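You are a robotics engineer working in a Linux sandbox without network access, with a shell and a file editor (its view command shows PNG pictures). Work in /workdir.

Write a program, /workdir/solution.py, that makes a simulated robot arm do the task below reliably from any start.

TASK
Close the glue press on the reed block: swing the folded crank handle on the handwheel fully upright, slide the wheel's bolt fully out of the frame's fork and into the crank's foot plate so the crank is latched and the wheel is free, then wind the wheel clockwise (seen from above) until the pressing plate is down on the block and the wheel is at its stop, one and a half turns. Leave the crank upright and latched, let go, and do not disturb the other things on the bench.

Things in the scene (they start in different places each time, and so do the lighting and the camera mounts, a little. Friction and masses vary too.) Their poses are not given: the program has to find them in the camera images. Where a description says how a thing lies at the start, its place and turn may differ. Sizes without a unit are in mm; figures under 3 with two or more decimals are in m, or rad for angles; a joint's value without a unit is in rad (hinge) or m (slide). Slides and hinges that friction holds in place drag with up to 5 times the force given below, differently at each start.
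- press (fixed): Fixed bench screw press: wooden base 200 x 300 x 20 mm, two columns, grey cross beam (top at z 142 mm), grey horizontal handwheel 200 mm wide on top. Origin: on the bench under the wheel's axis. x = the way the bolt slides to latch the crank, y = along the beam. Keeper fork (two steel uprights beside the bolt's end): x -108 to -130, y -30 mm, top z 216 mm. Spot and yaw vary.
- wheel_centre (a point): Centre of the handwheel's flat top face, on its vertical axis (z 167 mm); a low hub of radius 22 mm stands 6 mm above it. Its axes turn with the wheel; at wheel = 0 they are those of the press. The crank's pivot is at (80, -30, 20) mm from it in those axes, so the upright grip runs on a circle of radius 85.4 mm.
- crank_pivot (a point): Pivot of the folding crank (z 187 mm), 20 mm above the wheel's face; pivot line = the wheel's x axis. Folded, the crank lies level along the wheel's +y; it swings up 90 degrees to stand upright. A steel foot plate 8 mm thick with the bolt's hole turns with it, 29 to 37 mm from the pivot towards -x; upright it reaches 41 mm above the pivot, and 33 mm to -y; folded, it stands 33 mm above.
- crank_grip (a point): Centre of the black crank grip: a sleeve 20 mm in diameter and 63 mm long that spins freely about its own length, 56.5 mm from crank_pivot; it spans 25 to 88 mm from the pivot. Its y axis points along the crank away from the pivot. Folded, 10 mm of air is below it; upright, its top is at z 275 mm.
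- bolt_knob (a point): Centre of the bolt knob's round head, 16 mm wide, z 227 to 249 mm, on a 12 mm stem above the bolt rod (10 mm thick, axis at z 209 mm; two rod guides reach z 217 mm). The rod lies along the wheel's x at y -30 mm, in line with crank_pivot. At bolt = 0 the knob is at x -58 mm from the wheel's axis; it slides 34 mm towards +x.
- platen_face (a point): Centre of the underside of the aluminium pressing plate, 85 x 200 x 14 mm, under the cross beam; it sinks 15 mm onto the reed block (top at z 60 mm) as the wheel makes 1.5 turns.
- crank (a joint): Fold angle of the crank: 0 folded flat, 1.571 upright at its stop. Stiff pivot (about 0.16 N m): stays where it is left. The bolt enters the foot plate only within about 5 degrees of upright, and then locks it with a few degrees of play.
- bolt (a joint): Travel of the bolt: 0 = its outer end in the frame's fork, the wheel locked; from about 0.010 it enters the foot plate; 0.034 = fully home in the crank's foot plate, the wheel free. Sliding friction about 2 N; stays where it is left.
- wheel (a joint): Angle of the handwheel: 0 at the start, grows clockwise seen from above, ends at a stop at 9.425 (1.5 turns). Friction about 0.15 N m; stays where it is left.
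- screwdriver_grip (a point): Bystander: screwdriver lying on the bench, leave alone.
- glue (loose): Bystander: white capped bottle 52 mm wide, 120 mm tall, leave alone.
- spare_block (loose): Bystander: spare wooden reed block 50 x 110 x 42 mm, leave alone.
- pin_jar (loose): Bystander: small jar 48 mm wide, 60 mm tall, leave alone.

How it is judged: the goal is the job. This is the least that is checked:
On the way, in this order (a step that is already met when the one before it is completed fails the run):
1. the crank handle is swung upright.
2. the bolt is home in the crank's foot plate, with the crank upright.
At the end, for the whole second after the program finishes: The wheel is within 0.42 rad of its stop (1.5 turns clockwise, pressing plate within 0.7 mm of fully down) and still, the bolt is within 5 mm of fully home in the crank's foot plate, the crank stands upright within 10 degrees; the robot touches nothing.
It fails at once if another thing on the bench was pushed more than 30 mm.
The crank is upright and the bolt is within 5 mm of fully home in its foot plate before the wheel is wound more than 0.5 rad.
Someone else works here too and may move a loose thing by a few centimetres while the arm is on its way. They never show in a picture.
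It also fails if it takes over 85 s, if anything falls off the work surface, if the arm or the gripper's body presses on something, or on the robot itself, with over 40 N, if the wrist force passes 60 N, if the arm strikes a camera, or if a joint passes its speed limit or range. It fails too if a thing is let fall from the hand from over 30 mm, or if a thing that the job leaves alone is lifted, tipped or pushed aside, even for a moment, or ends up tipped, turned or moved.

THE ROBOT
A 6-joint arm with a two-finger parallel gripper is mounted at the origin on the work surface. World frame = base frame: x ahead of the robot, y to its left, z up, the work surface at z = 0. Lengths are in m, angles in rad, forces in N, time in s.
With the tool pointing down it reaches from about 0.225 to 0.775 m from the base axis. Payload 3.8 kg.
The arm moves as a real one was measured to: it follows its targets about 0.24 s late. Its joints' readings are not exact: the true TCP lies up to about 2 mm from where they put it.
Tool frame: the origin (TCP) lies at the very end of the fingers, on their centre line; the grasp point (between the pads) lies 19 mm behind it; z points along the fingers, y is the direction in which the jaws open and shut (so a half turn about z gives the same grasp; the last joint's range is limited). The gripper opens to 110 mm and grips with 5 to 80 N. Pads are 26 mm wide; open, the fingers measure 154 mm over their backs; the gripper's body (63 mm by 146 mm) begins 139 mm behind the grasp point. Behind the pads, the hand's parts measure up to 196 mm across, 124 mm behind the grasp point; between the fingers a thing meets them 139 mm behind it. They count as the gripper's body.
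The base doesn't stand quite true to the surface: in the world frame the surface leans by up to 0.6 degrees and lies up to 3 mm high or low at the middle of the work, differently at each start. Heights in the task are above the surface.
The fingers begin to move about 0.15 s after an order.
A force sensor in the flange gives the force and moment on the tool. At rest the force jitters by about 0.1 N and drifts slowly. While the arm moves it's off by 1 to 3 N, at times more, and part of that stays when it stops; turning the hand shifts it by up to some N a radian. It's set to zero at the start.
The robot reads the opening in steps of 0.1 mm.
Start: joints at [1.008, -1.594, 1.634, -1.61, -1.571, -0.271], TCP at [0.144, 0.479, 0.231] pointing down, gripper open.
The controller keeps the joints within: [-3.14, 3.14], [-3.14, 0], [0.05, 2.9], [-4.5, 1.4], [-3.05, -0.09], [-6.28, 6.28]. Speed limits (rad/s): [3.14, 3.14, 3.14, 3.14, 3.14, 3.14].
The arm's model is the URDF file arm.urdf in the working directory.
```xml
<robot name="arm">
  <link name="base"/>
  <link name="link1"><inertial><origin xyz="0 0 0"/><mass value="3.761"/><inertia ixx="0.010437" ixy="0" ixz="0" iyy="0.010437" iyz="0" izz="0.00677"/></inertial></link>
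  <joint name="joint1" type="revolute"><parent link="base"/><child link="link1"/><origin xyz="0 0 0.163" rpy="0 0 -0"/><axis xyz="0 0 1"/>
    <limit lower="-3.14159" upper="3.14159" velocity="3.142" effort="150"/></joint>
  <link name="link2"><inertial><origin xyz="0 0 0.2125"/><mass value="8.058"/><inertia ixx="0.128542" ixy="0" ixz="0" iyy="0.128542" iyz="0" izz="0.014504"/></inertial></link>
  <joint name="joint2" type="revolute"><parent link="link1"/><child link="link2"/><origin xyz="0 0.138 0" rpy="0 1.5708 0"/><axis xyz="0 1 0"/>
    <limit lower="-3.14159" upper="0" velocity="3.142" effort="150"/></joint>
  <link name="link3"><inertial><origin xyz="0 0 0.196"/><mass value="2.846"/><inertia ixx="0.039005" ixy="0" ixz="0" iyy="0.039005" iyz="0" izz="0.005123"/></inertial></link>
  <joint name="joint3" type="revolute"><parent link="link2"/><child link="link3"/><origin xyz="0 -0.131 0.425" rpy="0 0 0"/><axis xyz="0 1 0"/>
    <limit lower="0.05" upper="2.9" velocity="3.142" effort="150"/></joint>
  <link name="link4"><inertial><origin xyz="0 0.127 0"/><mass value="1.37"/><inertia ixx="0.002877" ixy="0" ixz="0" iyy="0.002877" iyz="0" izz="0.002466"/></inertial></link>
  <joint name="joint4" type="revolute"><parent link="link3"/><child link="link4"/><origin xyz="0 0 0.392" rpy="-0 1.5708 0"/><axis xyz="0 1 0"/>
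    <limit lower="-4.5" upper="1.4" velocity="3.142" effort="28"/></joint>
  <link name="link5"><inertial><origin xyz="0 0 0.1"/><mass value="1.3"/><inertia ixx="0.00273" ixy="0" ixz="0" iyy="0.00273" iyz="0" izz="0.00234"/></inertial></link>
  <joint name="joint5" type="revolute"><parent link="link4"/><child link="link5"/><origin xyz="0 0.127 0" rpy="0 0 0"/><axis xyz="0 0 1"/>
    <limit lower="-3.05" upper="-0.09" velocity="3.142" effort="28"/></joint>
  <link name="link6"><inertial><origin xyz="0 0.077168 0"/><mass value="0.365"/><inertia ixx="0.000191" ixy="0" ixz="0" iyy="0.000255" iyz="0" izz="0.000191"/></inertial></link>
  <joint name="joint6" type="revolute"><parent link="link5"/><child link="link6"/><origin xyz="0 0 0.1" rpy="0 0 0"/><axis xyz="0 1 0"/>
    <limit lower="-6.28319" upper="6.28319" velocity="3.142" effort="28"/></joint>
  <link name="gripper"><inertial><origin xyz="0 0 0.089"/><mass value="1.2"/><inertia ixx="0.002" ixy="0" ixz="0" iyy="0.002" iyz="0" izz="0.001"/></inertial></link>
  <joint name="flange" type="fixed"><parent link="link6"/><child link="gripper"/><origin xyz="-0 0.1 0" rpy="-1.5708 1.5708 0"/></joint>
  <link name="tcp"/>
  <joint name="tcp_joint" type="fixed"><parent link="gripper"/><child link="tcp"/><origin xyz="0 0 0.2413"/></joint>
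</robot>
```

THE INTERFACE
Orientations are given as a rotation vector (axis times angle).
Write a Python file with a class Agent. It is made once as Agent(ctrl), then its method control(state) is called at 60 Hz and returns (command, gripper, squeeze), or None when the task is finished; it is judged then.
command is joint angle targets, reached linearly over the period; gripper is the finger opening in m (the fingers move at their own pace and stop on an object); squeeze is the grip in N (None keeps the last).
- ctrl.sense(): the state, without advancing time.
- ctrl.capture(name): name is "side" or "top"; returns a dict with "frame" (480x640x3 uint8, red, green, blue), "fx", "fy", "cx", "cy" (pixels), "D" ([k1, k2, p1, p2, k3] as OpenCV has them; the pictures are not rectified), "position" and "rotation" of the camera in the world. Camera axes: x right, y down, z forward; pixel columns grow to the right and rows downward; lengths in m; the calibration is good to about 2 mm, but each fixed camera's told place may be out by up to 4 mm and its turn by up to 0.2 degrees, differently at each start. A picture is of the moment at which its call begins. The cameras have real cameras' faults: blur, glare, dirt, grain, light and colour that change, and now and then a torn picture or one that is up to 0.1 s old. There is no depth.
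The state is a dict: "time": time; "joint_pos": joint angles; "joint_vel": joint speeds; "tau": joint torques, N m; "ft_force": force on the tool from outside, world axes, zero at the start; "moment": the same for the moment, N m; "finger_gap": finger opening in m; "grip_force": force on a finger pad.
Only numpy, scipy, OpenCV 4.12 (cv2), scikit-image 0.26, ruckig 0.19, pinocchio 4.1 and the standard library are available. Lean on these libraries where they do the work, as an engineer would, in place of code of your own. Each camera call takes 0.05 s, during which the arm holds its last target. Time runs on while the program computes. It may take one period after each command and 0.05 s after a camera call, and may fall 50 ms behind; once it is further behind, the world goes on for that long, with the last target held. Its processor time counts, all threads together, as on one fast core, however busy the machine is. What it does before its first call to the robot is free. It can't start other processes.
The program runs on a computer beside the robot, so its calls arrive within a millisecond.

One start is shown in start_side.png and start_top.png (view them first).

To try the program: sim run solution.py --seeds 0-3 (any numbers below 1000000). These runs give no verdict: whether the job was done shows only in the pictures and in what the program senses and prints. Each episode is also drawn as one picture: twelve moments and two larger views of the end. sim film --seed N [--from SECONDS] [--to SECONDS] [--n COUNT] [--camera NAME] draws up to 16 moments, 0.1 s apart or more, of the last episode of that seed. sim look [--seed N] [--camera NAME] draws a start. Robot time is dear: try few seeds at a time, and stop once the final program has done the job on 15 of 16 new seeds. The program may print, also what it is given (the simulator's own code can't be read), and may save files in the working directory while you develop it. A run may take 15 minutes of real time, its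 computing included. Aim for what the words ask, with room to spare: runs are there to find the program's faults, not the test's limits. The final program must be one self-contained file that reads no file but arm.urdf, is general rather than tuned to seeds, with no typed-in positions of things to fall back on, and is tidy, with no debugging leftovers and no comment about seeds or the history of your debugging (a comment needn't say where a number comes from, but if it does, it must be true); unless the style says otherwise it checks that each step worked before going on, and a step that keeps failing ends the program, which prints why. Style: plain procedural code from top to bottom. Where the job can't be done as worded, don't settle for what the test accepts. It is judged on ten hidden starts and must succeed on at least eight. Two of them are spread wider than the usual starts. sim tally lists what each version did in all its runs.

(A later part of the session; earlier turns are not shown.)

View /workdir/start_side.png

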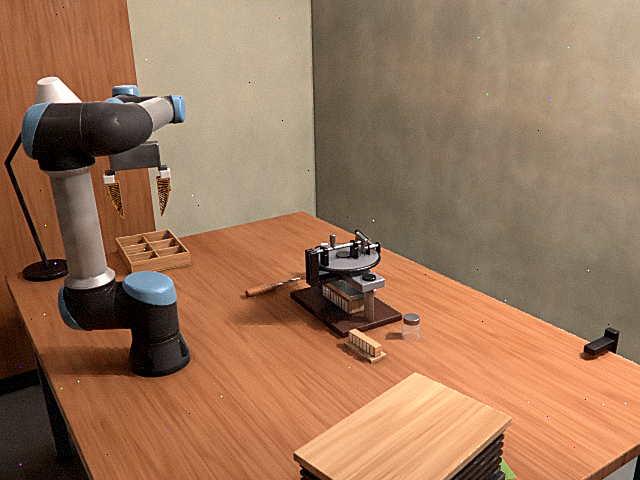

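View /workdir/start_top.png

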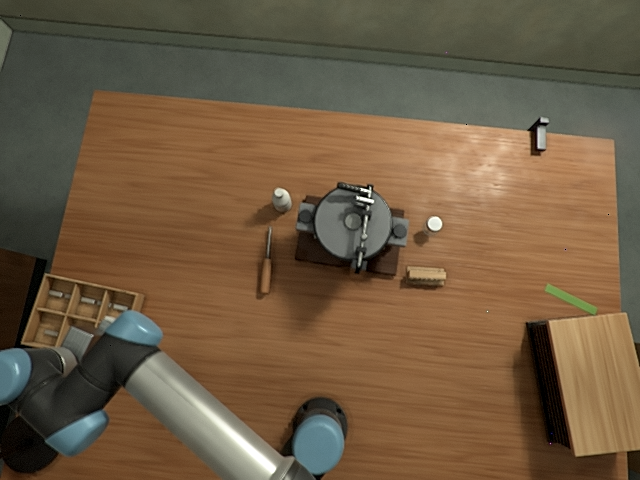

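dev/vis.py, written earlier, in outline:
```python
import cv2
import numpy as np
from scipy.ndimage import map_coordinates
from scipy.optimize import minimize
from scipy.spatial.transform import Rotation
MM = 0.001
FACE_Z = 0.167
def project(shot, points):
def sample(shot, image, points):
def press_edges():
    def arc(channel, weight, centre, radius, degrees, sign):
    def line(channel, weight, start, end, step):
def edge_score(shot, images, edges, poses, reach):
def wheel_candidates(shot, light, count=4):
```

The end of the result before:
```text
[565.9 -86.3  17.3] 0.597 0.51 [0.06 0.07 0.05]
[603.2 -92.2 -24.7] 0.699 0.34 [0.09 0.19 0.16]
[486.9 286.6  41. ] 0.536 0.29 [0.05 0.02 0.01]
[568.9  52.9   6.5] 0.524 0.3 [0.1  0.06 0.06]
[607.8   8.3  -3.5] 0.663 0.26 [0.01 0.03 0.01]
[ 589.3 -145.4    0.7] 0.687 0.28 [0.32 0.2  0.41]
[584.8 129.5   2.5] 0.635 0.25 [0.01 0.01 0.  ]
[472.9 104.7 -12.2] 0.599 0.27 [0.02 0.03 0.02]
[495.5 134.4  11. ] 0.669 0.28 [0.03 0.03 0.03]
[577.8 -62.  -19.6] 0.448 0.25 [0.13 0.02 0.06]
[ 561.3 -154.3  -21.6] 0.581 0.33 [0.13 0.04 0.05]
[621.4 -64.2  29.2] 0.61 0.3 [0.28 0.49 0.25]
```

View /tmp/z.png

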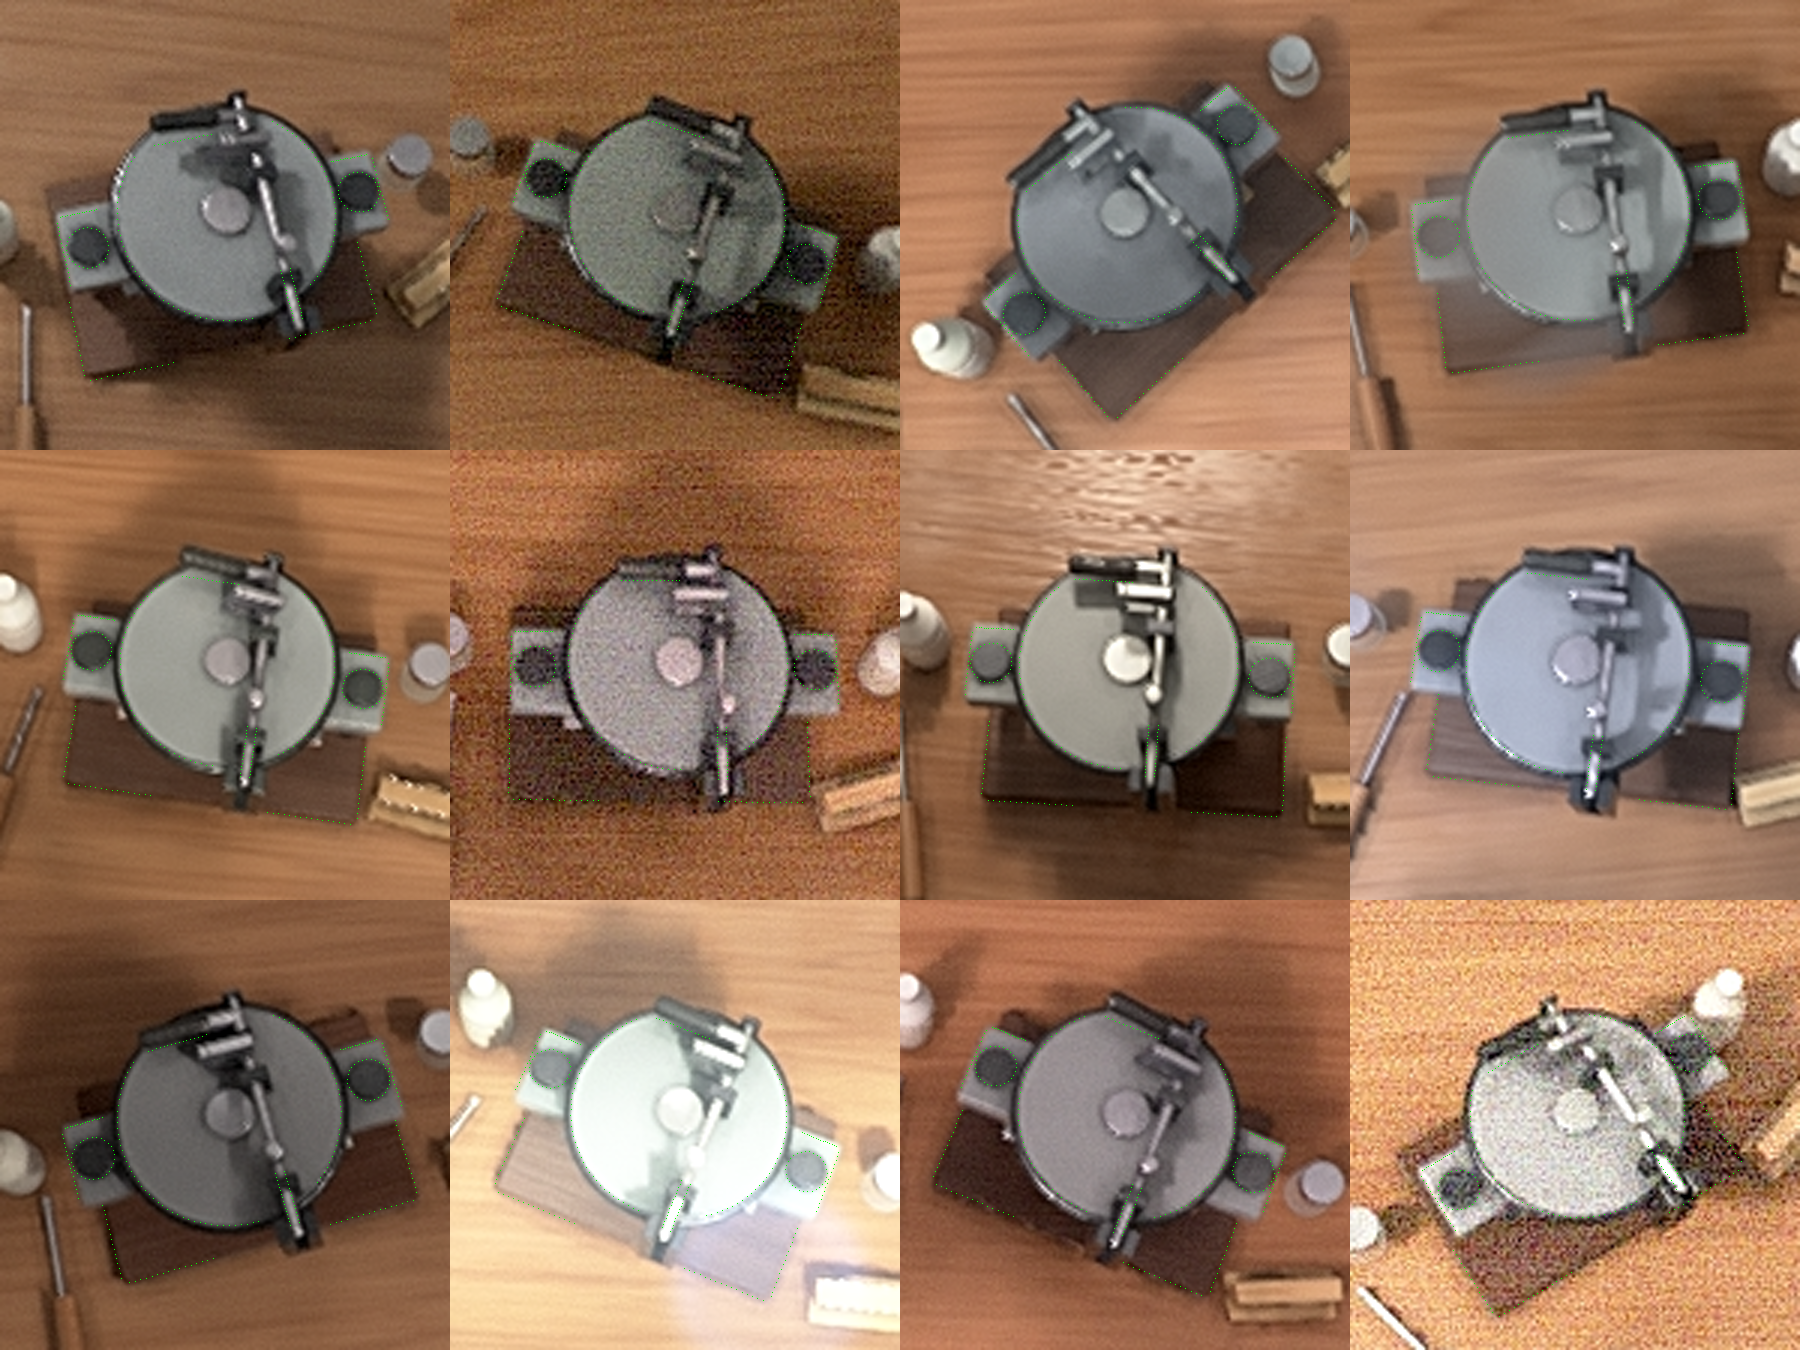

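```bash
cd /workdir; cat > dev/exp1.py <<'E'
import sys;sys.path.insert(0,'/workdir/dev')
import numpy as np,pickle,pinocchio as pin,ruckig
from vis import *
M=pin.buildModelFromUrdf('arm.urdf');DA=M.createData();T=M.getFrameId('tcp')
def fk(q):
    pin.framesForwardKinematics(M,DA,q);return DA.oMf[T].copy()
def ik(P,q):
    for _ in range(50):
        e=pin.log6(fk(q).actInv(P)).vector
        if np.linalg.norm(e)<1e-6:break
        J=pin.computeFrameJacobian(M,DA,q,T);d=np.linalg.solve(J,e);q=q+d*min(1,.3/abs(d).max())
    return q
class Agent:
    def __init__(s,c):
        s.c=c;s.st=c.sense();s.q=s.st['joint_pos'].copy();s.g=.11;s.f=20;s.log=[];s.gen=s.run();s.tag='';s.pics=[]
    def control(s,st):
        s.st=st
        try:next(s.gen)
        except StopIteration:
            pickle.dump((s.log,s.pics,s.P.homogeneous),open('/workdir/dev/exp1.pkl','wb'));return None
        s.log.append((st['time'],s.tag,fk(s.q).translation.copy(),fk(st['joint_pos']).translation.copy(),st['ft_force'].copy(),st['finger_gap'],st['grip_force'],s.g))
        return s.q,s.g,s.f
    def wait(s,t):
        for _ in range(int(t*60)):yield
    def go(s,P,t,joint=False):
        A=fk(s.q);q0=s.q;q1=ik(P,q0)
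        for u in np.linspace(0,1,int(t*60)):
            u=u**3*(10-15*u+6*u*u)
            s.q=q0+(q1-q0)*u if joint else ik(pin.SE3(A.rotation@pin.exp3(u*pin.log3(A.rotation.T@P.rotation)),A.translation+u*(P.translation-A.translation)),s.q)
            yield
    def run(s):
        p,sc=fit_press([s.c.capture('top') for _ in range(3)]);print(p,sc,fk(s.q))
        s.P=P=pin.SE3(pin.exp3(np.array([0,0,p[2]])),np.array([p[0],p[1],0]))
        def at(x,y,z,a=0): return P*pin.SE3(pin.exp3(np.array([0,0,a]))@np.diag([1.,-1,-1]),np.array([x,y,z])*1e-3)
        A=fk(s.q);A.translation[2]=.3;s.g=0;s.tag='up'
        yield from s.go(A,.8)
        yield from s.go(at(10,55,290),2,True);s.tag='down'
        yield from s.go(at(10,55,177),1.2);yield from s.wait(.6);s.tag='touch'
        s.pics.append(s.c.capture('side'))
        f0=s.st['ft_force'].copy();z=177
        while (s.st['ft_force']-f0)[2]<3 and z>157:
            z-=4/60;s.q=ik(at(10,55,z),s.q);yield
        s.tag='hold';yield from s.wait(.6);s.tag='lift'
        yield from s.go(at(10,55,262),1);s.g=.05
        yield from s.go(at(-58,-34,262),1);yield from s.go(at(-58,-34,226),.8);yield from s.wait(.5)
        s.pics.append(s.c.capture('side'))
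        s.tag='pinch';s.g=0;s.f=5;yield from s.wait(1.5)
        s.tag='shift';yield from s.go(at(-58,-26,226),2.5);yield from s.wait(.5)
        s.tag='open';s.g=.05;yield from s.wait(.8)
E
sim run dev/exp1.py --seeds 0; python -c "
import pickle,numpy as np
np.set_printoptions(precision=2,suppress=True,linewidth=200)
L,p,P=pickle.load(open('dev/exp1.pkl','rb'));R=P[:3,:3];t=P[:3,3]
for i,l in enumerate(L):
  if i%(4 if l[1] in('hold','pinch') else 10)==0: print('%.2f'%l[0],l[1],(l[2]-t)@R*1e3,(l[3]-t)@R*1e3,l[4]@R,'%.1f %.1f'%(l[5]*1e3,l[6]))
import cv2
cv2.imwrite('/tmp/z.png',cv2.resize(cv2.hconcat([k['frame'][100:320,260:440,::-1] for k in p]),None,fx=4,fy=4,interpolation=cv2.INTER_CUBIC))
"
```

View /tmp/z.png

```text
seed 0: ran (17.62 s, 0.49 s of it while the program computed)
  peaks (forces smoothed over 0.04 s; joint_speed as a share of its limit): {'wrist_N': 10.27, 'joint_speed': 0.87}
  printed:
    [0.56877937 0.05298375 0.11295221] 0.5274932980537415   R =
       -0.287669     -0.95773 -2.37264e-06
        -0.95773     0.287669  -4.0102e-06
     4.52322e-06  1.11873e-06           -1
      p = 0.143828 0.478865 0.231099
seed 0 drawn, picture: /workdir/pics/film_13_0.png
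1 run
0.00 up [-374.24  471.06  231.1 ] [-374.24  471.06  231.1 ] [0. 0. 0.] 110.6 0.0
0.81 up [-374.24  471.06  235.8 ] [-374.25  471.05  231.17] [-0.01 -0.26 -0.07] 108.9 0.0
0.97 up [-374.24  471.06  256.07] [-374.3   470.99  234.6 ] [-0.45  0.04 -1.23] 51.4 0.0
1.14 up [-374.24  471.06  282.53] [-374.2   471.12  248.73] [ 0.19  0.57 -0.85] 3.0 0.0
1.31 up [-374.24  471.06  298.2 ] [-373.99  471.38  270.89] [-1.44  0.79 -0.36] 0.4 0.0
1.48 up [-374.22  471.06  300.  ] [-373.98  471.38  289.11] [-0.15  0.21  0.38] 0.4 0.0
1.64 up [-369.54  469.81  299.99] [-373.99  471.17  296.93] [ 0.3  -0.09  0.65] 0.4 0.0
1.81 up [-349.11  463.8   299.91] [-370.66  470.17  299.22] [-1.03  0.72 -0.6 ] 0.4 0.0
1.98 up [-308.21  448.82  299.69] [-356.01  465.97  299.81] [-2.14 -0.16 -0.02] 0.4 0.0
2.14 up [-249.29  419.73  299.17] [-323.87  455.06  299.79] [-4.29  2.57  0.39] 0.4 0.0
2.31 up [-180.78  372.56  298.19] [-273.53  432.89  299.46] [-5.28  3.14  1.85] 0.4 0.0
2.48 up [-114.28  308.11  296.73] [-210.3   394.95  298.68] [-8.37  2.02 -0.3 ] 0.4 0.0
2.64 up [-60.11 233.81 294.91] [-143.91  339.72  297.42] [-9.58 -0.67 -0.57] 0.4 0.0
2.81 up [-23.29 161.87 293.03] [-85.   271.37 295.75] [-10.64  -3.43  -0.69] 0.4 0.0
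2.98 up [ -2.58 104.59 291.44] [-40.92 199.64 293.9 ] [-12.08  -7.28   0.3 ] 0.4 0.0
3.14 up [  6.81  69.47 290.43] [-13.23 136.52 292.2 ] [-13.42  -9.29   0.2 ] 0.4 0.0
3.31 up [  9.76  56.16 290.03] [  1.23  91.36 290.95] [-12.81 -12.69  -0.51] 0.4 0.0
3.48 down [ 10.    55.   289.98] [  7.35  67.1  290.26] [-13.98 -11.57  -0.46] 0.4 0.0
3.64 down [ 10.    55.   285.83] [  9.31  58.29 289.93] [-14.55 -11.89  -0.83] 0.4 0.0
3.81 down [ 10.    55.   270.07] [  9.88  55.83 286.93] [-14.2  -11.83  -0.07] 0.4 0.0
3.98 down [ 10.    55.   243.88] [ 10.2   55.17 275.72] [-14.35 -11.79   0.64] 0.4 0.0
4.14 down [ 10.    55.   214.53] [ 10.46  54.98 254.64] [-14.53 -13.03  -0.15] 0.4 0.0
4.31 down [ 10.    55.   190.89] [ 10.58  54.93 227.98] [-14.06 -11.52  -0.67] 0.4 0.0
4.47 down [ 10.    55.   178.89] [ 10.43  54.94 203.16] [-13.64 -10.6   -1.13] 0.4 0.0
4.64 down [ 10.  55. 177.] [ 10.14  54.98 186.66] [-13.58 -11.77  -0.56] 0.4 0.0
4.81 down [ 10.  55. 177.] [ 10.05  54.99 179.77] [-14.59 -12.01  -0.3 ] 0.4 0.0
4.97 down [ 10.  55. 177.] [ 10.    55.   177.71] [-14.31 -11.74  -0.41] 0.4 0.0
5.14 down [ 10.  55. 177.] [ 10.    55.   177.18] [-14.5 -11.6  -0.3] 0.4 0.0
5.36 touch [ 10.    55.   176.67] [ 10.    55.   177.03] [-14.42 -11.53   0.46] 0.4 0.0
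5.53 touch [ 10.  55. 176.] [ 10.01  55.   176.8 ] [-14.41 -11.99   0.12] 0.4 0.0
5.69 touch [ 10.    55.   175.33] [ 10.    55.01 176.27] [-14.39 -11.76   0.22] 0.4 0.0
5.86 touch [ 10.    55.   174.67] [ 10.    55.   175.64] [-14.11 -11.41   0.13] 0.4 0.0
6.03 touch [ 10.  55. 174.] [ 10.    55.   174.98] [-14.07 -11.42   0.25] 0.4 0.0
6.19 touch [ 10.    55.   173.33] [ 10.    54.99 174.32] [-14.23 -11.64  -0.33] 0.4 0.0
6.36 touch [ 10.    55.   172.67] [ 10.    55.01 173.65] [-14.05 -11.54  -0.15] 0.4 0.0
6.53 touch [ 10.  55. 172.] [ 10.    55.   172.99] [-14.41 -11.64  -0.12] 0.4 0.0
6.69 touch [ 10.    55.   171.33] [ 10.    55.   172.32] [-14.   -11.38   0.31] 0.4 0.0
6.86 touch [ 10.    55.   170.67] [ 10.    55.01 171.65] [-14.6  -11.4    0.11] 0.4 0.0
7.03 touch [ 10.  55. 170.] [ 10.04  55.   171.06] [-14.59 -11.37   1.87] 0.4 1.0
7.09 hold [ 10.    55.   169.87] [ 10.07  54.99 170.91] [-15.61 -11.01   3.62] 0.4 1.8
7.16 hold [ 10.    55.   169.87] [ 10.1   54.99 170.79] [-15.82 -10.95   5.8 ] 0.4 2.7
7.22 hold [ 10.    55.   169.87] [ 10.13  54.99 170.7 ] [-16.38 -11.07   6.86] 0.4 3.3
7.29 hold [ 10.    55.   169.87] [ 10.15  54.98 170.65] [-16.76 -10.73   7.32] 0.4 3.7
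7.36 hold [ 10.    55.   169.87] [ 10.16  54.98 170.62] [-16.63 -11.28   7.91] 0.4 4.0
7.42 hold [ 10.    55.   169.87] [ 10.17  54.98 170.6 ] [-16.95 -11.09   7.98] 0.4 4.1
7.49 hold [ 10.    55.   169.87] [ 10.18  54.98 170.59] [-16.83 -11.11   8.49] 0.4 4.2
7.56 hold [ 10.    55.   169.87] [ 10.19  54.98 170.59] [-16.67 -11.37   8.54] 0.4 4.2
7.62 hold [ 10.    55.   169.87] [ 10.19  54.98 170.58] [-16.88 -11.06   8.19] 0.4 4.3
7.69 lift [ 10.    55.   169.87] [ 10.19  54.98 170.58] [-16.32 -10.93   8.57] 0.4 4.3
7.86 lift [ 10.    55.   174.29] [ 10.18  54.98 170.65] [-16.49 -11.32   7.6 ] 0.4 3.8
8.03 lift [ 10.    55.   192.39] [  9.9   55.02 173.18] [-14.2  -11.61  -1.16] 0.4 0.0
8.19 lift [ 10.    55.   220.32] [ 10.    54.99 185.87] [-14.25 -10.81  -0.4 ] 0.4 0.0
8.36 lift [ 10.    55.   246.35] [ 10.35  54.94 208.57] [-14.8  -13.28  -0.32] 0.4 0.0
8.53 lift [ 10.    55.   260.14] [ 10.56  54.92 233.64] [-14.53 -10.59  -0.42] 0.4 0.0
8.69 lift [ 10.  55. 262.] [ 10.43  54.94 251.54] [-14.46 -11.75   0.3 ] 0.4 0.0
8.86 lift [  6.73  50.72 262.  ] [ 10.11  54.88 259.05] [-14.35 -11.44  -0.62] 5.3 0.0
9.03 lift [ -6.62  33.24 262.  ] [  7.6   51.77 261.18] [-13.9  -11.24   0.46] 47.0 0.0
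9.19 lift [-27.24   6.26 262.  ] [ -1.81  39.25 261.81] [-13.58 -12.05  -0.1 ] 49.9 0.0
9.36 lift [-46.45 -18.88 262.  ] [-18.34  17.04 262.15] [-13.66 -10.49   0.  ] 50.1 0.0
9.53 lift [-56.63 -32.21 262.  ] [-36.68  -7.2  262.28] [-14.31 -11.49  -0.48] 50.1 0.0
9.69 lift [-58. -34. 262.] [-49.97 -24.19 262.22] [-13.99 -12.12  -0.17] 50.1 0.0
9.86 lift [-58.   -34.   258.85] [-55.67 -31.26 262.07] [-14.9  -11.66  -0.05] 50.1 0.0
10.03 lift [-58.   -34.   247.56] [-57.37 -33.3  259.69] [-14.42 -10.84  -0.76] 50.1 0.0
10.19 lift [-58.   -34.   233.94] [-57.73 -33.86 251.75] [-14.18 -10.6    0.69] 50.1 0.0
10.36 lift [-58.   -34.   226.61] [-57.87 -33.98 240.08] [-14.27 -12.37  -0.03] 50.1 0.0
10.53 lift [-58. -34. 226.] [-57.99 -33.99 231.05] [-14.34 -11.76   0.04] 50.1 0.0
10.69 lift [-58. -34. 226.] [-58.01 -33.99 227.41] [-13.86 -11.69   0.56] 50.1 0.0
10.86 lift [-58. -34. 226.] [-58.   -34.   226.36] [-14.19 -11.63   0.42] 50.1 0.0
11.07 pinch [-58. -34. 226.] [-58.   -34.   226.06] [-14.46 -11.35   0.02] 50.1 0.0
11.14 pinch [-58. -34. 226.] [-58.   -34.   226.03] [-14.65 -11.73   0.38] 50.1 0.0
11.21 pinch [-58. -34. 226.] [-58.   -34.   226.02] [-14.24 -11.42   0.07] 45.2 0.0
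11.28 pinch [-58. -34. 226.] [-58.   -34.   226.01] [-14.6  -11.44   0.08] 24.1 0.0
11.34 pinch [-58. -34. 226.] [-58.   -32.9  225.92] [-14.51  -0.63   1.47] 15.1 5.1
11.41 pinch [-58. -34. 226.] [-58.   -32.69 225.93] [-14.47  -2.11   1.33] 14.7 5.0
11.47 pinch [-58. -34. 226.] [-58.   -32.68 225.94] [-14.52  -1.92   1.  ] 14.7 5.0
11.54 pinch [-58. -34. 226.] [-58.   -32.68 225.94] [-14.62  -1.92   1.13] 14.7 5.0
11.61 pinch [-58. -34. 226.] [-58.   -32.68 225.94] [-14.79  -1.97   1.21] 14.7 5.0
11.68 pinch [-58. -34. 226.] [-58.   -32.68 225.93] [-14.8   -2.35   1.25] 14.7 5.0
11.74 pinch [-58. -34. 226.] [-58.   -32.68 225.93] [-14.64  -1.85   1.16] 14.7 5.0
11.81 pinch [-58. -34. 226.] [-58.   -32.68 225.93] [-14.6   -1.86   1.21] 14.7 5.0
11.88 pinch [-58. -34. 226.] [-58.   -32.68 225.93] [-14.7   -2.05   1.22] 14.7 5.0
11.94 pinch [-58. -34. 226.] [-58.   -32.68 225.93] [-14.6   -1.5    1.28] 14.7 5.0
12.01 pinch [-58. -34. 226.] [-58.   -32.68 225.93] [-14.54  -2.21   1.03] 14.7 5.0
12.07 pinch [-58. -34. 226.] [-58.   -32.68 225.93] [-14.62  -1.64   1.33] 14.7 5.0
12.14 pinch [-58. -34. 226.] [-58.   -32.68 225.93] [-14.61  -1.86   1.11] 14.7 5.0
12.21 pinch [-58. -34. 226.] [-58.   -32.68 225.93] [-14.98  -1.86   1.52] 14.7 5.0
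12.28 pinch [-58. -34. 226.] [-58.   -32.68 225.93] [-14.51  -2.27   1.12] 14.7 5.0
12.34 pinch [-58. -34. 226.] [-58.   -32.68 225.93] [-14.43  -2.09   1.08] 14.7 5.0
12.41 pinch [-58. -34. 226.] [-58.   -32.68 225.93] [-14.83  -1.8    1.13] 14.7 5.0
12.47 pinch [-58. -34. 226.] [-58.   -32.68 225.93] [-14.75  -1.76   1.6 ] 14.7 5.0
12.57 shift [-58. -34. 226.] [-58.   -32.68 225.93] [-14.55  -1.99   1.54] 14.7 5.0
12.74 shift [-58.   -33.95 226.  ] [-58.   -32.68 225.93] [-14.47  -2.03   1.4 ] 14.7 5.0
12.91 shift [-58.   -33.77 226.  ] [-57.99 -32.63 225.94] [-14.63  -2.12   1.2 ] 14.7 5.0
13.07 shift [-58.   -33.39 226.  ] [-57.99 -32.54 225.94] [-14.3   -2.38   0.84] 14.6 5.0
13.24 shift [-58.   -32.81 226.  ] [-58.   -32.4  225.95] [-14.45  -3.71   1.07] 14.5 5.0
13.41 shift [-58.   -32.05 226.  ] [-57.99 -32.18 225.96] [-14.56  -6.21   0.6 ] 14.3 5.0
13.57 shift [-58.   -31.14 226.  ] [-57.99 -31.91 225.98] [-14.34  -9.26   0.  ] 14.2 5.0
13.74 shift [-58.   -30.15 226.  ] [-58.   -31.57 226.  ] [-14.11 -12.94  -0.24] 14.1 5.0
13.91 shift [-58.   -29.15 226.  ] [-58.09 -31.05 225.99] [-15.6  -15.22   0.3 ] 14.2 5.0
14.07 shift [-58.   -28.21 226.  ] [-58.23 -30.38 225.99] [-16.32 -18.02  -0.17] 14.4 5.0
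14.24 shift [-58.  -27.4 226. ] [-58.23 -29.97 226.  ] [-16.22 -21.58  -0.74] 15.0 5.0
14.41 shift [-58.   -26.76 226.  ] [-58.23 -29.18 225.99] [-16.34 -21.67  -0.74] 16.5 5.0
14.57 shift [-58.   -26.32 226.  ] [-58.23 -28.47 225.99] [-16.3  -21.92  -0.6 ] 17.9 5.0
14.74 shift [-58.   -26.08 226.  ] [-58.23 -27.94 226.  ] [-16.37 -21.89  -1.33] 19.0 5.0
14.91 shift [-58. -26. 226.] [-58.23 -27.61 226.  ] [-16.49 -21.73  -1.03] 19.7 5.0
15.07 shift [-58. -26. 226.] [-58.24 -27.44 225.99] [-16.33 -21.85  -0.8 ] 20.0 5.0
15.24 shift [-58. -26. 226.] [-58.23 -27.39 226.  ] [-16.07 -21.73  -0.86] 20.1 5.0
15.41 shift [-58. -26. 226.] [-58.24 -27.37 225.99] [-16.27 -22.04  -0.61] 20.1 5.0
15.57 open [-58. -26. 226.] [-58.23 -27.37 225.99] [-16.45 -21.96  -0.41] 20.1 5.0
15.74 open [-58. -26. 226.] [-58.05 -26.29 225.97] [-13.56 -11.53   0.17] 34.3 0.0
15.91 open [-58. -26. 226.] [-58.   -26.01 226.01] [-14.34 -11.32  -0.17] 49.5 0.0
16.07 open [-58. -26. 226.] [-58.   -26.   225.99] [-14.41 -11.65   0.12] 49.9 0.0
16.24 open [-58. -26. 226.] [-58.   -26.   225.99] [-14.46 -11.77  -0.01] 50.1 0.0
```

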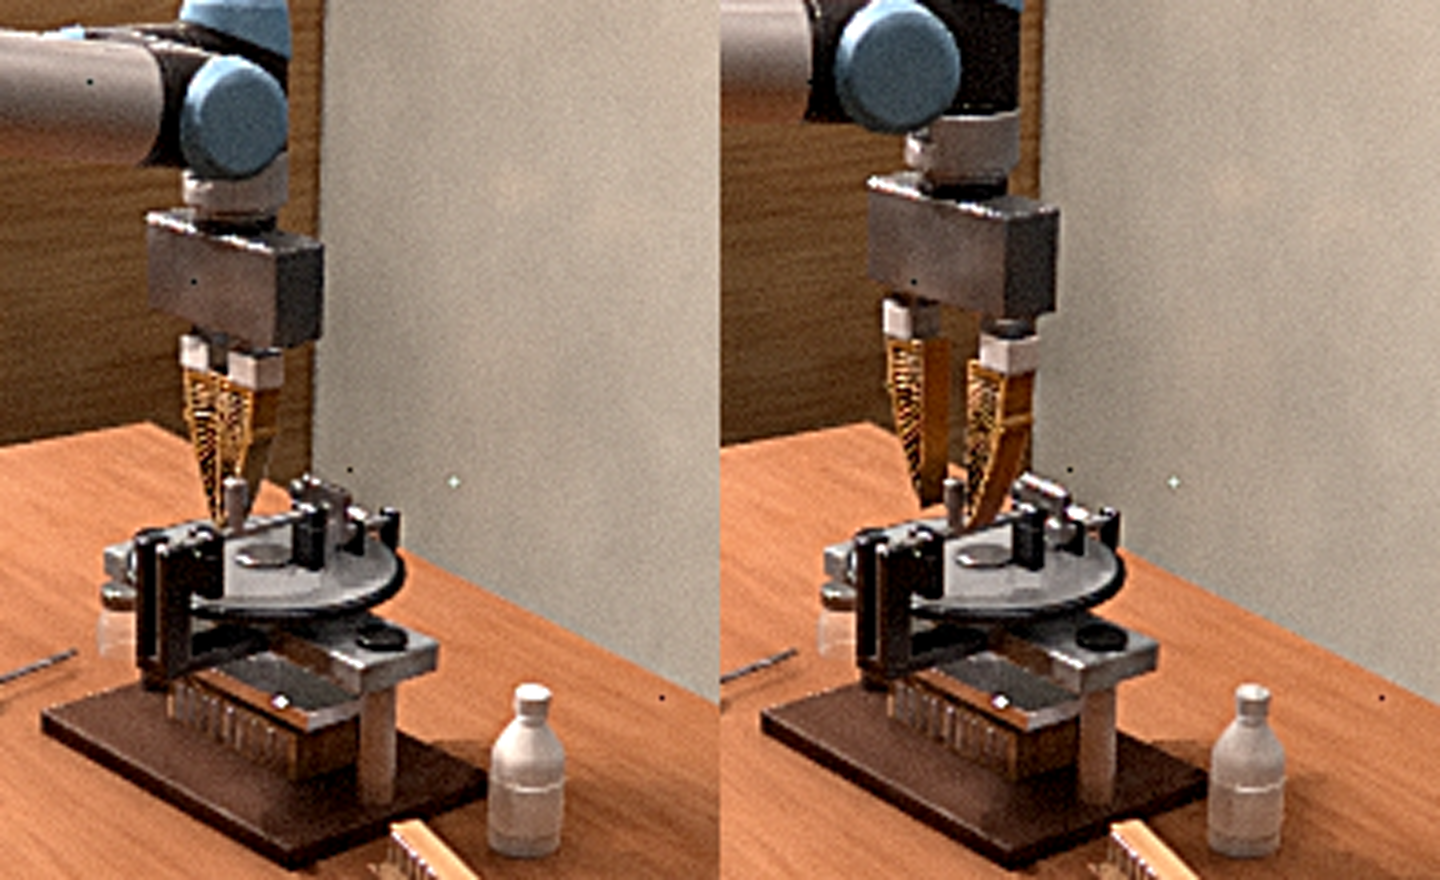

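```bash
cd /workdir; cat > dev/reach.py <<'E'
import sys;sys.path.insert(0,'dev')
from exp1 import *
def ok(P,q):
    q=ik(P,q);return q,np.linalg.norm(pin.log6(fk(q).actInv(P)).vector)<1e-4
def Rx(a):return pin.exp3(np.array([a,0,0.]))
for r in(.40,.5,.6,.63,.66,.69):
  for off in(-50,-35,-20,0,20,35,50):
    P=pin.SE3(pin.exp3(np.array([0,0,np.radians(off)])),np.array([r,0,0]));row=[]
    for t0 in(0,15,30,45,60,75):
        q=np.array([-.2,-1.3,1.4,-1.6,-1.57,0]);R0=pin.exp3(np.array([0,0,np.pi/2]))@np.diag([1.,-1,-1])
        q,_=ok(P*pin.SE3(R0,np.array([0,0,.25])),q);m=9;w=0
        for a in np.radians(np.arange(0,96,5)):
            R=Rx(a-np.radians(t0))@R0;p=np.array([.08,-.03,.187])+Rx(a)@[0,.068,0]+R[:,2]*.009
            q,g=ok(P*pin.SE3(R,p),q)
            if not g:m=-1;break
            m=min(m,q[2]);w=max(w,abs(q[4]+1.57))
        row.append('%5.2f/%.1f'%(m,w))
    q,g=ok(P*pin.SE3(R0,np.array([.08,-.03,.285])),np.array([-.2,-1,.9,-1.6,-1.57,0]))
    print(r,'%4d'%off,*row,'| hover',g and round(q[2],2))
E
python dev/reach.py
```

```text
0.4  -50  1.80/1.0  1.62/1.0  1.45/0.9  1.27/0.8  1.09/0.6  0.93/0.6 | hover 1.63
0.4  -35  1.79/0.9  1.65/0.9  1.52/0.9  1.38/0.7  1.24/0.7  1.10/0.8 | hover 1.6
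0.4  -20  1.73/0.9  1.70/0.8  1.62/0.8  1.52/0.7  1.42/0.8  1.30/0.9 | hover 1.57
0.4    0  1.41/0.7  1.43/0.7  1.47/0.6  1.51/0.8  1.55/0.9  1.59/1.1 | hover 1.54
0.4   20  1.11/0.5  1.14/0.5  1.19/0.5  1.28/0.8  1.37/1.0  1.48/1.3 | hover 1.53
0.4   35  0.89/0.4  0.93/0.4  1.01/0.5  1.13/0.8  1.26/1.0  1.42/1.3 | hover 1.53
0.4   50  0.70/0.3  0.75/0.3  0.86/0.4  1.01/0.7  1.19/1.0  1.38/1.2 | hover 1.55
0.5  -50  1.54/1.3  1.32/1.2  1.09/1.1  0.83/0.9  0.50/0.6 -1.00/0.0 | hover 1.41
0.5  -35  1.52/1.1  1.36/1.1  1.19/1.0  1.00/0.8  0.78/0.7  0.52/0.8 | hover 1.36
0.5  -20  1.47/1.0  1.42/1.0  1.31/0.9  1.20/0.8  1.07/0.8  0.90/0.9 | hover 1.32
0.5    0  1.06/0.8  1.12/0.8  1.19/0.7  1.25/0.8  1.29/1.0  1.33/1.1 | hover 1.28
0.5   20  0.56/0.6  0.65/0.6  0.78/0.6  0.91/0.8  1.05/1.0  1.19/1.3 | hover 1.26
0.5   35 -1.00/0.5 -1.00/0.5  0.39/0.5  0.66/0.7  0.89/1.0  1.10/1.3 | hover 1.27
0.5   50 -1.00/0.3 -1.00/0.3 -1.00/0.4  0.39/0.6  0.76/0.9  1.05/1.1 | hover 1.29
0.6  -50  1.22/1.5  0.92/1.4  0.53/1.1 -1.00/0.0 -1.00/0.0 -1.00/0.0 | hover 1.1
0.6  -35  1.19/1.3  0.97/1.2  0.71/1.1  0.30/0.9 -1.00/0.0 -1.00/0.0 | hover 1.04
0.6  -20  1.14/1.1  1.06/1.1  0.91/1.0  0.74/0.8  0.51/0.8 -1.00/0.0 | hover 0.98
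0.6    0  0.50/0.9  0.67/0.9  0.80/0.8  0.89/0.8  0.95/1.0  0.99/1.2 | hover 0.92
0.6   20 -1.00/0.7 -1.00/0.6 -1.00/0.6  0.12/0.8  0.54/1.0  0.77/1.3 | hover 0.9
0.6   35 -1.00/0.4 -1.00/0.4 -1.00/0.5 -1.00/0.7 -1.00/1.0  0.62/1.2 | hover 0.91
0.6   50 -1.00/0.3 -1.00/0.3 -1.00/0.4 -1.00/0.6 -1.00/0.8  0.51/1.0 | hover 0.94
0.63  -50  1.10/1.5  0.76/1.4  0.08/1.1 -1.00/0.0 -1.00/0.0 -1.00/0.0 | hover 0.99
0.63  -35  1.08/1.3  0.82/1.3  0.48/1.1 -1.00/0.0 -1.00/0.0 -1.00/0.0 | hover 0.91
0.63  -20  1.01/1.2  0.92/1.1  0.75/1.0  0.53/0.8 -1.00/0.0 -1.00/0.0 | hover 0.84
0.63    0 -1.00/0.9  0.45/0.9  0.64/0.8  0.75/0.8  0.81/1.0  0.86/1.2 | hover 0.78
0.63   20 -1.00/0.6 -1.00/0.5 -1.00/0.5 -1.00/0.8  0.22/1.0  0.59/1.3 | hover 0.75
0.63   35 -1.00/0.4 -1.00/0.4 -1.00/0.5 -1.00/0.7 -1.00/1.0  0.37/1.2 | hover 0.76
0.63   50 -1.00/0.3 -1.00/0.2 -1.00/0.4 -1.00/0.6 -1.00/0.8  0.11/1.0 | hover 0.8
0.66  -50  0.97/1.6  0.56/1.4 -1.00/0.0 -1.00/0.0 -1.00/0.0 -1.00/0.0 | hover 0.86
0.66  -35  0.94/1.4  0.64/1.3 -1.00/0.0 -1.00/0.0 -1.00/0.0 -1.00/0.0 | hover 0.77
0.66  -20  0.87/1.2  0.76/1.2  0.55/1.0  0.14/0.8 -1.00/0.0 -1.00/0.0 | hover 0.68
0.66    0 -1.00/0.9 -1.00/0.9  0.41/0.8  0.56/0.8  0.65/1.0  0.70/1.2 | hover 0.6
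0.66   20 -1.00/0.5 -1.00/0.5 -1.00/0.5 -1.00/0.8 -1.00/1.0  0.31/1.3 | hover 0.56
0.66   35 -1.00/0.3 -1.00/0.3 -1.00/0.5 -1.00/0.7 -1.00/1.0 -1.00/1.2 | hover 0.58
0.66   50 -1.00/0.2 -1.00/0.2 -1.00/0.4 -1.00/0.6 -1.00/0.8 -1.00/1.0 | hover 0.63
0.69  -50  0.82/1.5  0.20/1.4 -1.00/0.0 -1.00/0.0 -1.00/0.0 -1.00/0.0 | hover 0.71
0.69  -35  0.78/1.4  0.37/1.3 -1.00/0.0 -1.00/0.0 -1.00/0.0 -1.00/0.0 | hover 0.59
0.69  -20  0.69/1.2  0.56/1.2  0.17/1.0 -1.00/0.0 -1.00/0.0 -1.00/0.0 | hover 0.47
0.69    0 -1.00/0.9 -1.00/0.9 -1.00/0.8  0.28/0.8  0.42/1.0  0.49/1.2 | hover 0.34
0.69   20 -1.00/0.4 -1.00/0.4 -1.00/0.5 -1.00/0.8 -1.00/1.0 -1.00/1.3 | hover 0.27
0.69   35 -1.00/0.3 -1.00/0.2 -1.00/0.5 -1.00/0.7 -1.00/1.0 -1.00/1.2 | hover 0.31
0.69   50 -1.00/0.2 -1.00/0.2 -1.00/0.4 -1.00/0.6 -1.00/0.8 -1.00/1.0 | hover 0.39
```

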